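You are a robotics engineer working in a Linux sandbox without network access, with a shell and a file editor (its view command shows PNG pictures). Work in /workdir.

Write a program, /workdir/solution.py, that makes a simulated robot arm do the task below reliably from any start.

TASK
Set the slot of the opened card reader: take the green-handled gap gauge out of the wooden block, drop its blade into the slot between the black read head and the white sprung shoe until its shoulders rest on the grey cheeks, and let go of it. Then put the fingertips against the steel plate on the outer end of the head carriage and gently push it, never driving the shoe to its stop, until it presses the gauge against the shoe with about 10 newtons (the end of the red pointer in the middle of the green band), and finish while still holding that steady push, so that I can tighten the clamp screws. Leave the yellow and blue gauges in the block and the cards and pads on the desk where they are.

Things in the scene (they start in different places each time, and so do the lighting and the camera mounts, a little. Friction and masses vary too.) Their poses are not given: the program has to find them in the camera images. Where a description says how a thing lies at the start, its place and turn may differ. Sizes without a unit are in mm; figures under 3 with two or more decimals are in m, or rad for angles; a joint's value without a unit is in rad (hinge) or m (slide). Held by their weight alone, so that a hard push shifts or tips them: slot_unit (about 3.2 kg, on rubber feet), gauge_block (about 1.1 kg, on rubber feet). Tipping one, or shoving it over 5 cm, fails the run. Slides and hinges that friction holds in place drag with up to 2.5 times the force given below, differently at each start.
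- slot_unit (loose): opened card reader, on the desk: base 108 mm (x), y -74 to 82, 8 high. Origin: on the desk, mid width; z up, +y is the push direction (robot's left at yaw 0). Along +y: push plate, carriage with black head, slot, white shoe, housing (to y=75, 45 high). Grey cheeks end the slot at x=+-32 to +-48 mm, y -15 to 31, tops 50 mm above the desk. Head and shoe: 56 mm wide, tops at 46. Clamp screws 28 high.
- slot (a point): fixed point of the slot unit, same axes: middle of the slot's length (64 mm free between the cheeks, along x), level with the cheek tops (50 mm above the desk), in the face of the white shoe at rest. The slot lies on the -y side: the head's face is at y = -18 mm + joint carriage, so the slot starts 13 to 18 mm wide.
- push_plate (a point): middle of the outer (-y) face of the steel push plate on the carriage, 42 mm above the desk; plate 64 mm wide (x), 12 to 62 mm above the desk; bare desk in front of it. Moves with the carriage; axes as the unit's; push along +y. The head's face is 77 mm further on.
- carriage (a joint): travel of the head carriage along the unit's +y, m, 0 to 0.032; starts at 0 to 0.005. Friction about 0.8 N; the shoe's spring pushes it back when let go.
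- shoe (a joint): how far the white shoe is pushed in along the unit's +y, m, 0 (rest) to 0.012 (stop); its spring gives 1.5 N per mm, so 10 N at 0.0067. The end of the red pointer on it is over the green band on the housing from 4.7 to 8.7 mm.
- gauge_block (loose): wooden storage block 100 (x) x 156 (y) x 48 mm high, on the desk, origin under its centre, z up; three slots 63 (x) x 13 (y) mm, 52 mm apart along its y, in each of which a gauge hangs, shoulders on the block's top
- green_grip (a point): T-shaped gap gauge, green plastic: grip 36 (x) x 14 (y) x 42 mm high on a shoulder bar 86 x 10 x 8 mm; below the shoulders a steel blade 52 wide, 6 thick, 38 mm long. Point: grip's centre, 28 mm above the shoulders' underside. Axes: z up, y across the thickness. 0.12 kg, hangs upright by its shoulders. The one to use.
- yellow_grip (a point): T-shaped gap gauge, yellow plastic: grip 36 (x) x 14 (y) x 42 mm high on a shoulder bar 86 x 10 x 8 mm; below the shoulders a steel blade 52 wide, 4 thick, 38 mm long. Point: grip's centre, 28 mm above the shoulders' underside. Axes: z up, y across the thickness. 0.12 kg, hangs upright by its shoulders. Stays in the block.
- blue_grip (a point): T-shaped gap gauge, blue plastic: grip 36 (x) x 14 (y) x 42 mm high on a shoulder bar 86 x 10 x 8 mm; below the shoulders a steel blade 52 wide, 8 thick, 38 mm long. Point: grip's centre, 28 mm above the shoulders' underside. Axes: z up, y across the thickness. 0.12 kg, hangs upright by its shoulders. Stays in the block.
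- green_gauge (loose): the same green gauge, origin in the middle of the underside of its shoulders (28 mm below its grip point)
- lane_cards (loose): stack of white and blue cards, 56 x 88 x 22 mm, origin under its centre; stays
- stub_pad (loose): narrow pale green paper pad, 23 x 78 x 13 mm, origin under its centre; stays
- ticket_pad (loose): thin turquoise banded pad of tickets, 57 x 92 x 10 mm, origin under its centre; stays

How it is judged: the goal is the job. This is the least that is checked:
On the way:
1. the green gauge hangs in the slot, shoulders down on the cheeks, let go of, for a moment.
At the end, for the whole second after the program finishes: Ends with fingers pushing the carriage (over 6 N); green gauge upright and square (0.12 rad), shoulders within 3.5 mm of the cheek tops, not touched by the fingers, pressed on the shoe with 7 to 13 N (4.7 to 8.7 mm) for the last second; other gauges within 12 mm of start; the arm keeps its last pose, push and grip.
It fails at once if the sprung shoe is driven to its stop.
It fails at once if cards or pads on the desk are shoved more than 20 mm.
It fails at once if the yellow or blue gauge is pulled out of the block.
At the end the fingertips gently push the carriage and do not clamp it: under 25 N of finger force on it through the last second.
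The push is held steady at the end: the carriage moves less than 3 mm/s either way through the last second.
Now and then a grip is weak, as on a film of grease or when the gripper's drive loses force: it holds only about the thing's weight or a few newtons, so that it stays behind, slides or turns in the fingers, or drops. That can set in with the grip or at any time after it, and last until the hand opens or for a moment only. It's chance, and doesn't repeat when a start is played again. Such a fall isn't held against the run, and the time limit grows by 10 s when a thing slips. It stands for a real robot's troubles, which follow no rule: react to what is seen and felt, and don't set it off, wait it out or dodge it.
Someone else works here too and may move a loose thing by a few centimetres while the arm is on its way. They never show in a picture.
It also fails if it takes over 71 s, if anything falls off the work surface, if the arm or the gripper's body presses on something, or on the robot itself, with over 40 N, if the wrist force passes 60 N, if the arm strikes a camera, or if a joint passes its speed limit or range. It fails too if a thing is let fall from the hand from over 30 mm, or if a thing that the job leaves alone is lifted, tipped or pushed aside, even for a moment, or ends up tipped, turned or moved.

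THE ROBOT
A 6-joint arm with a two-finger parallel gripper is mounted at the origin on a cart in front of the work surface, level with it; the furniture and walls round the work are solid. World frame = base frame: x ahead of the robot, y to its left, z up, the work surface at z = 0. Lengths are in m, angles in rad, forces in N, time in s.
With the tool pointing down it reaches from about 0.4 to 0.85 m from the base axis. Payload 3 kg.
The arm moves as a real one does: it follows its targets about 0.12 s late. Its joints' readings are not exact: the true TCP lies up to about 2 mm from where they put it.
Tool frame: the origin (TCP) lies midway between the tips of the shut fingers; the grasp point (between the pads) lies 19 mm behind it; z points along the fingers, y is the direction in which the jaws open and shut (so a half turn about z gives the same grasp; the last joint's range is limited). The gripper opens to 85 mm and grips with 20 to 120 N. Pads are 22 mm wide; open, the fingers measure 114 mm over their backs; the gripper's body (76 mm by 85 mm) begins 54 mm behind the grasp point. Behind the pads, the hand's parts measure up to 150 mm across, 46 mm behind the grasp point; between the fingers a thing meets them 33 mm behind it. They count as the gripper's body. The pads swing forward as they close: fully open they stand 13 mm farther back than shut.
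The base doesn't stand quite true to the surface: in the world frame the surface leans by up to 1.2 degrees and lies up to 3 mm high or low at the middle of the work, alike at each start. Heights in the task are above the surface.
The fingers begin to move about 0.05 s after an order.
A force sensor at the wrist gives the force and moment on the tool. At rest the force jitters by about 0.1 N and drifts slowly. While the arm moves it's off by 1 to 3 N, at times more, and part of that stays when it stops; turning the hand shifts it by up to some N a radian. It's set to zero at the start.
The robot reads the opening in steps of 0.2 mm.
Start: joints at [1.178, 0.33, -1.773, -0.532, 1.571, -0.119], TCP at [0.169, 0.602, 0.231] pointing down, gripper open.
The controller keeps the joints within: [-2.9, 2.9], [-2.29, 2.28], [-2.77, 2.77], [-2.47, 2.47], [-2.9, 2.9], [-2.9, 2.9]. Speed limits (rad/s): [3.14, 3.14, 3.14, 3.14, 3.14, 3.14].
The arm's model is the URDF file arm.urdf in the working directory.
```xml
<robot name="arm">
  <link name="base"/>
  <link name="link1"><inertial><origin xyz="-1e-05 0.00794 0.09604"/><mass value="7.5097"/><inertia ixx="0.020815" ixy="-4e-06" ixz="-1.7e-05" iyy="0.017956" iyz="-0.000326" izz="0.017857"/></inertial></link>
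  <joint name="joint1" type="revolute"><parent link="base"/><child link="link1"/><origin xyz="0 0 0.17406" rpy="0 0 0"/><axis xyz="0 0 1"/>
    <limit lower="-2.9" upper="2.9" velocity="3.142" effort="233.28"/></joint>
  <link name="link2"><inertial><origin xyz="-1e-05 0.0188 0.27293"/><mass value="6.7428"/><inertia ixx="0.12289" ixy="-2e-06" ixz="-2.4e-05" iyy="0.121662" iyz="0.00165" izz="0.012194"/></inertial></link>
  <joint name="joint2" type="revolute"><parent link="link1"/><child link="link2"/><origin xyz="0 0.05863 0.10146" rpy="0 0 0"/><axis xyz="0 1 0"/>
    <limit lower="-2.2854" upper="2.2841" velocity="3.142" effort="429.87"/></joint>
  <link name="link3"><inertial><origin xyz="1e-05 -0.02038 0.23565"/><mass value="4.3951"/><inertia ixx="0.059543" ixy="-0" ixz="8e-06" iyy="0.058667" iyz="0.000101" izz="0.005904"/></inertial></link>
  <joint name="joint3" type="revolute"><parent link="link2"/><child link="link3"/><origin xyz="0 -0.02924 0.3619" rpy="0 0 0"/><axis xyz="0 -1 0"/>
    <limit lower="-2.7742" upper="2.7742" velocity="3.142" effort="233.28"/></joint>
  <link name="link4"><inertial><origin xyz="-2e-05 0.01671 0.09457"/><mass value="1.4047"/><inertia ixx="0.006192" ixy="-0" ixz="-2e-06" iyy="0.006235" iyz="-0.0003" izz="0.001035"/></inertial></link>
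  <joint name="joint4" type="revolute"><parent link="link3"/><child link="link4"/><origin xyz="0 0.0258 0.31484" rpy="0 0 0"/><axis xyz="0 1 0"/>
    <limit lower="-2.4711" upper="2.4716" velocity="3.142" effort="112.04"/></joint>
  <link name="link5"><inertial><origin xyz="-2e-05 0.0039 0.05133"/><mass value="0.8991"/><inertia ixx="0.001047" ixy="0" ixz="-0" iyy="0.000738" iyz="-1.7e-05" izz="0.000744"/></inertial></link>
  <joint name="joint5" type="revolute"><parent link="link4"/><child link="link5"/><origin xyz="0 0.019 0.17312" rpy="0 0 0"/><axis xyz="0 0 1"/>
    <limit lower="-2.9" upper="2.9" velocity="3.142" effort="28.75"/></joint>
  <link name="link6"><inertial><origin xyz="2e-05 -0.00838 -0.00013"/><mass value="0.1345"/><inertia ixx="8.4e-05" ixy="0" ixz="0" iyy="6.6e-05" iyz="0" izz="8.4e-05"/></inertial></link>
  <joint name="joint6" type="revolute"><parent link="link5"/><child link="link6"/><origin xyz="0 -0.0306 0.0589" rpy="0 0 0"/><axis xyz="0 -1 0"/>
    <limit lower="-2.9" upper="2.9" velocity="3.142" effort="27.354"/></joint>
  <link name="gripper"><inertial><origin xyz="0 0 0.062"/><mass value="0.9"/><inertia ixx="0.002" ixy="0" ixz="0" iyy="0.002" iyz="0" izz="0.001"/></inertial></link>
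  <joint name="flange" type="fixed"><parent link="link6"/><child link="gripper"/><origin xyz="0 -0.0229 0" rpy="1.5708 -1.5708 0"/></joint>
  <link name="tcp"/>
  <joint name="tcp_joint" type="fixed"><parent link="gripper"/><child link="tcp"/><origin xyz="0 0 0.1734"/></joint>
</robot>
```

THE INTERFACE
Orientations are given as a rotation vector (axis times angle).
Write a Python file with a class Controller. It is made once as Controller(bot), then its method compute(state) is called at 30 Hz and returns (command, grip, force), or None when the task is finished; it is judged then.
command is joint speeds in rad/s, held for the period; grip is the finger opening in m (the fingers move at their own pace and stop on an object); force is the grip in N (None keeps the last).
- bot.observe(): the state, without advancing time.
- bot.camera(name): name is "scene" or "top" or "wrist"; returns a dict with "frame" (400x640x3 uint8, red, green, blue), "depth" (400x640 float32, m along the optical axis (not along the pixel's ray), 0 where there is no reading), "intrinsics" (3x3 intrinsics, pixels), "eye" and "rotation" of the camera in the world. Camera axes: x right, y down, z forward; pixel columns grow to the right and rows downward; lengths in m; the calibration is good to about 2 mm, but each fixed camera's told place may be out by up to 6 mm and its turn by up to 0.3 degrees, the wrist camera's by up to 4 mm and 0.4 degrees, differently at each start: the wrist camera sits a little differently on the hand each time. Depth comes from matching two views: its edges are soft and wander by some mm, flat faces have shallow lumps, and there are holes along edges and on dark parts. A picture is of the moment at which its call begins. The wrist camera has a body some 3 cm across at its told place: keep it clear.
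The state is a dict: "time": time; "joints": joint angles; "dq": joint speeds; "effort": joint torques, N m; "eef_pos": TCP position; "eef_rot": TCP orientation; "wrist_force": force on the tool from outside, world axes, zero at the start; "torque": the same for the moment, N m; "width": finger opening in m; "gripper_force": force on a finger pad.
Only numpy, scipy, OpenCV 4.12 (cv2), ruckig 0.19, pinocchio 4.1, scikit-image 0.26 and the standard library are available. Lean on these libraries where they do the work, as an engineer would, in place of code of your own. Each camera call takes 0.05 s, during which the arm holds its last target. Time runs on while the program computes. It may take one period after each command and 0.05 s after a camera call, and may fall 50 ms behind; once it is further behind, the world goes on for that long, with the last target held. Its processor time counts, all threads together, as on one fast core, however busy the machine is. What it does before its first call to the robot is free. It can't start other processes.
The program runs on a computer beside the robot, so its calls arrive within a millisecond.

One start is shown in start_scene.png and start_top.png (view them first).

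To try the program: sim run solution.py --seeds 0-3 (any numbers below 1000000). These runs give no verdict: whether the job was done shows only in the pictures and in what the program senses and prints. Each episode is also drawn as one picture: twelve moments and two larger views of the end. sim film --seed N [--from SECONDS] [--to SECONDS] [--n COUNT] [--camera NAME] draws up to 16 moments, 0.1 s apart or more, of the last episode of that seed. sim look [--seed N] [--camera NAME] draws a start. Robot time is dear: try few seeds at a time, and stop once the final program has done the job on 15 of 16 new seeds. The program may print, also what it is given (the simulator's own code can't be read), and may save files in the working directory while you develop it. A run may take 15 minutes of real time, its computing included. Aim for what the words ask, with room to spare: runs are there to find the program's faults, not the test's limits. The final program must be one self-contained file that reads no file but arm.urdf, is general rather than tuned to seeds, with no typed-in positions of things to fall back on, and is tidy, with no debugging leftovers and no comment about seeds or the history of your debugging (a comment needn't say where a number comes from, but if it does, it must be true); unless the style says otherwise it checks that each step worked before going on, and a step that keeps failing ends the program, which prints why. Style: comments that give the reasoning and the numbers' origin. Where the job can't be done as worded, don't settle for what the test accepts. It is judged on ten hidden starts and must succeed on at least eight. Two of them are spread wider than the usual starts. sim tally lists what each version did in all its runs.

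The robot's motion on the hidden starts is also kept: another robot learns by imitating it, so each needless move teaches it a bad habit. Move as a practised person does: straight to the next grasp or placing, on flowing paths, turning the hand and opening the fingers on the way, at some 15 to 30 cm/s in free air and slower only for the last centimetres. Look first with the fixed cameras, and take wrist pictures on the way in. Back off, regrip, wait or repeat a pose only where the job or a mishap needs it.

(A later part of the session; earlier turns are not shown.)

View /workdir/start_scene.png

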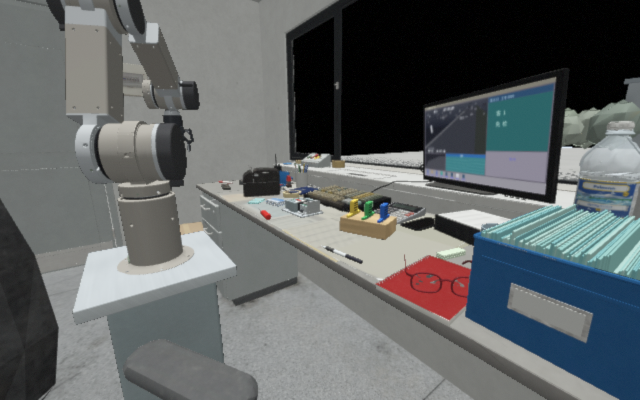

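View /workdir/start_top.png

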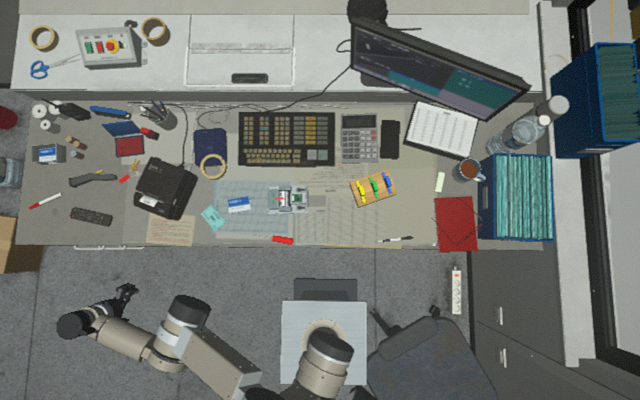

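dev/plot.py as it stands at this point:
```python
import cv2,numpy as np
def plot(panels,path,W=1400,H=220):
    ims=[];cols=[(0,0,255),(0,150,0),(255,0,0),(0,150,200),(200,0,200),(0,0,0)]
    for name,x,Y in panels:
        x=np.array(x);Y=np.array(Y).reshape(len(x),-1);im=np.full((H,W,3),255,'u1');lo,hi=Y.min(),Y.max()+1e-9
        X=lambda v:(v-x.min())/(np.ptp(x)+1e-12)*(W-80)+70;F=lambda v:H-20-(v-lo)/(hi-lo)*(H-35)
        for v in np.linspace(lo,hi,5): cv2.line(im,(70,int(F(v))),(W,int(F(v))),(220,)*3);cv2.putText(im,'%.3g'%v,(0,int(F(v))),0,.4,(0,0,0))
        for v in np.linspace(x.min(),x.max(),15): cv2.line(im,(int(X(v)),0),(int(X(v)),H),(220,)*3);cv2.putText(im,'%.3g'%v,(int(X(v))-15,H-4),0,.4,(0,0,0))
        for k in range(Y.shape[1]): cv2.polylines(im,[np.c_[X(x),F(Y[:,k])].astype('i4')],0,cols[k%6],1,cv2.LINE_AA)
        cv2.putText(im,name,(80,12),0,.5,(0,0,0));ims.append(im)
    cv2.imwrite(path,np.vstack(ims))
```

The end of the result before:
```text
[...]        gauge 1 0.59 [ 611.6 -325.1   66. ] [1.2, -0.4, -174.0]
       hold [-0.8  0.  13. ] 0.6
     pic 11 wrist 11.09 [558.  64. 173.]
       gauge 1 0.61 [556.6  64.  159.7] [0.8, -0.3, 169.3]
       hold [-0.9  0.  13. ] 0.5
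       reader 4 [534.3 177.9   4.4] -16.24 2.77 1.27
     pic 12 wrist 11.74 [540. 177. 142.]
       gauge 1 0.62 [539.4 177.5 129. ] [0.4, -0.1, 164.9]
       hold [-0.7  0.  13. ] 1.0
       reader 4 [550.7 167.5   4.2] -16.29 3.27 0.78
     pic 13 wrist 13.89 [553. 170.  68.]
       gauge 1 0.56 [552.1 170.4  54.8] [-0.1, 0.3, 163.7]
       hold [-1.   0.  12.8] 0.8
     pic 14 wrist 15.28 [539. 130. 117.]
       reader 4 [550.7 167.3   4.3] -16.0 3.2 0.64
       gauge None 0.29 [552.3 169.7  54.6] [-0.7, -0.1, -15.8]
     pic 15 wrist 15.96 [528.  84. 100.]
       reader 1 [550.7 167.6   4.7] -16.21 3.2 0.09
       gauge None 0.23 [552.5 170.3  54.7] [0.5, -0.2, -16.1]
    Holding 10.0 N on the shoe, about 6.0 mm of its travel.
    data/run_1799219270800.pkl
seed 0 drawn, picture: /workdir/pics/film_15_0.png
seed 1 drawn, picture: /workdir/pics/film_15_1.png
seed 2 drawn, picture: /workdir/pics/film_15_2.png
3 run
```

```bash
cd /workdir; cat > dev/pp.py <<'E'
import sys,pickle;sys.path.insert(0,'dev')
from plot import *
P=[]
for f,a,b in zip(sys.argv[1::3],sys.argv[2::3],sys.argv[3::3]):
    d=pickle.load(open(f,'rb'));log=[l for l in d['log'] if float(a)<=l[0]['time']<=float(b)];R=d['reader'][0][:3,:3]
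    t=np.array([l[0]['time'] for l in log]);p=np.array([l[0]['eef_pos'] for l in log])@R*1e3;F=np.array([l[0]['wrist_force'] for l in log])@R;F=F[:4].mean(0)-F
    r=np.array([l[1] for l in log])@R*1e3;gf=np.array([l[0]['gripper_force'] for l in log])
    P+=[('pos xyz, ref xyz',t,np.c_[p-p[-1],r-p[-1]].clip(-30,8)),('F xyz, 2gf',t,np.c_[F,2*gf]),('F vs y',p[:,1]-p[0,1],np.c_[F[:,1],2*gf])]
plot(P,'pics/p.png',H=230)
E
python3 dev/pp.py data/run_1799219230570.pkl 12.3 16 data/run_1799219276903.pkl 12.9 17.2
```

View /workdir/pics/p.png

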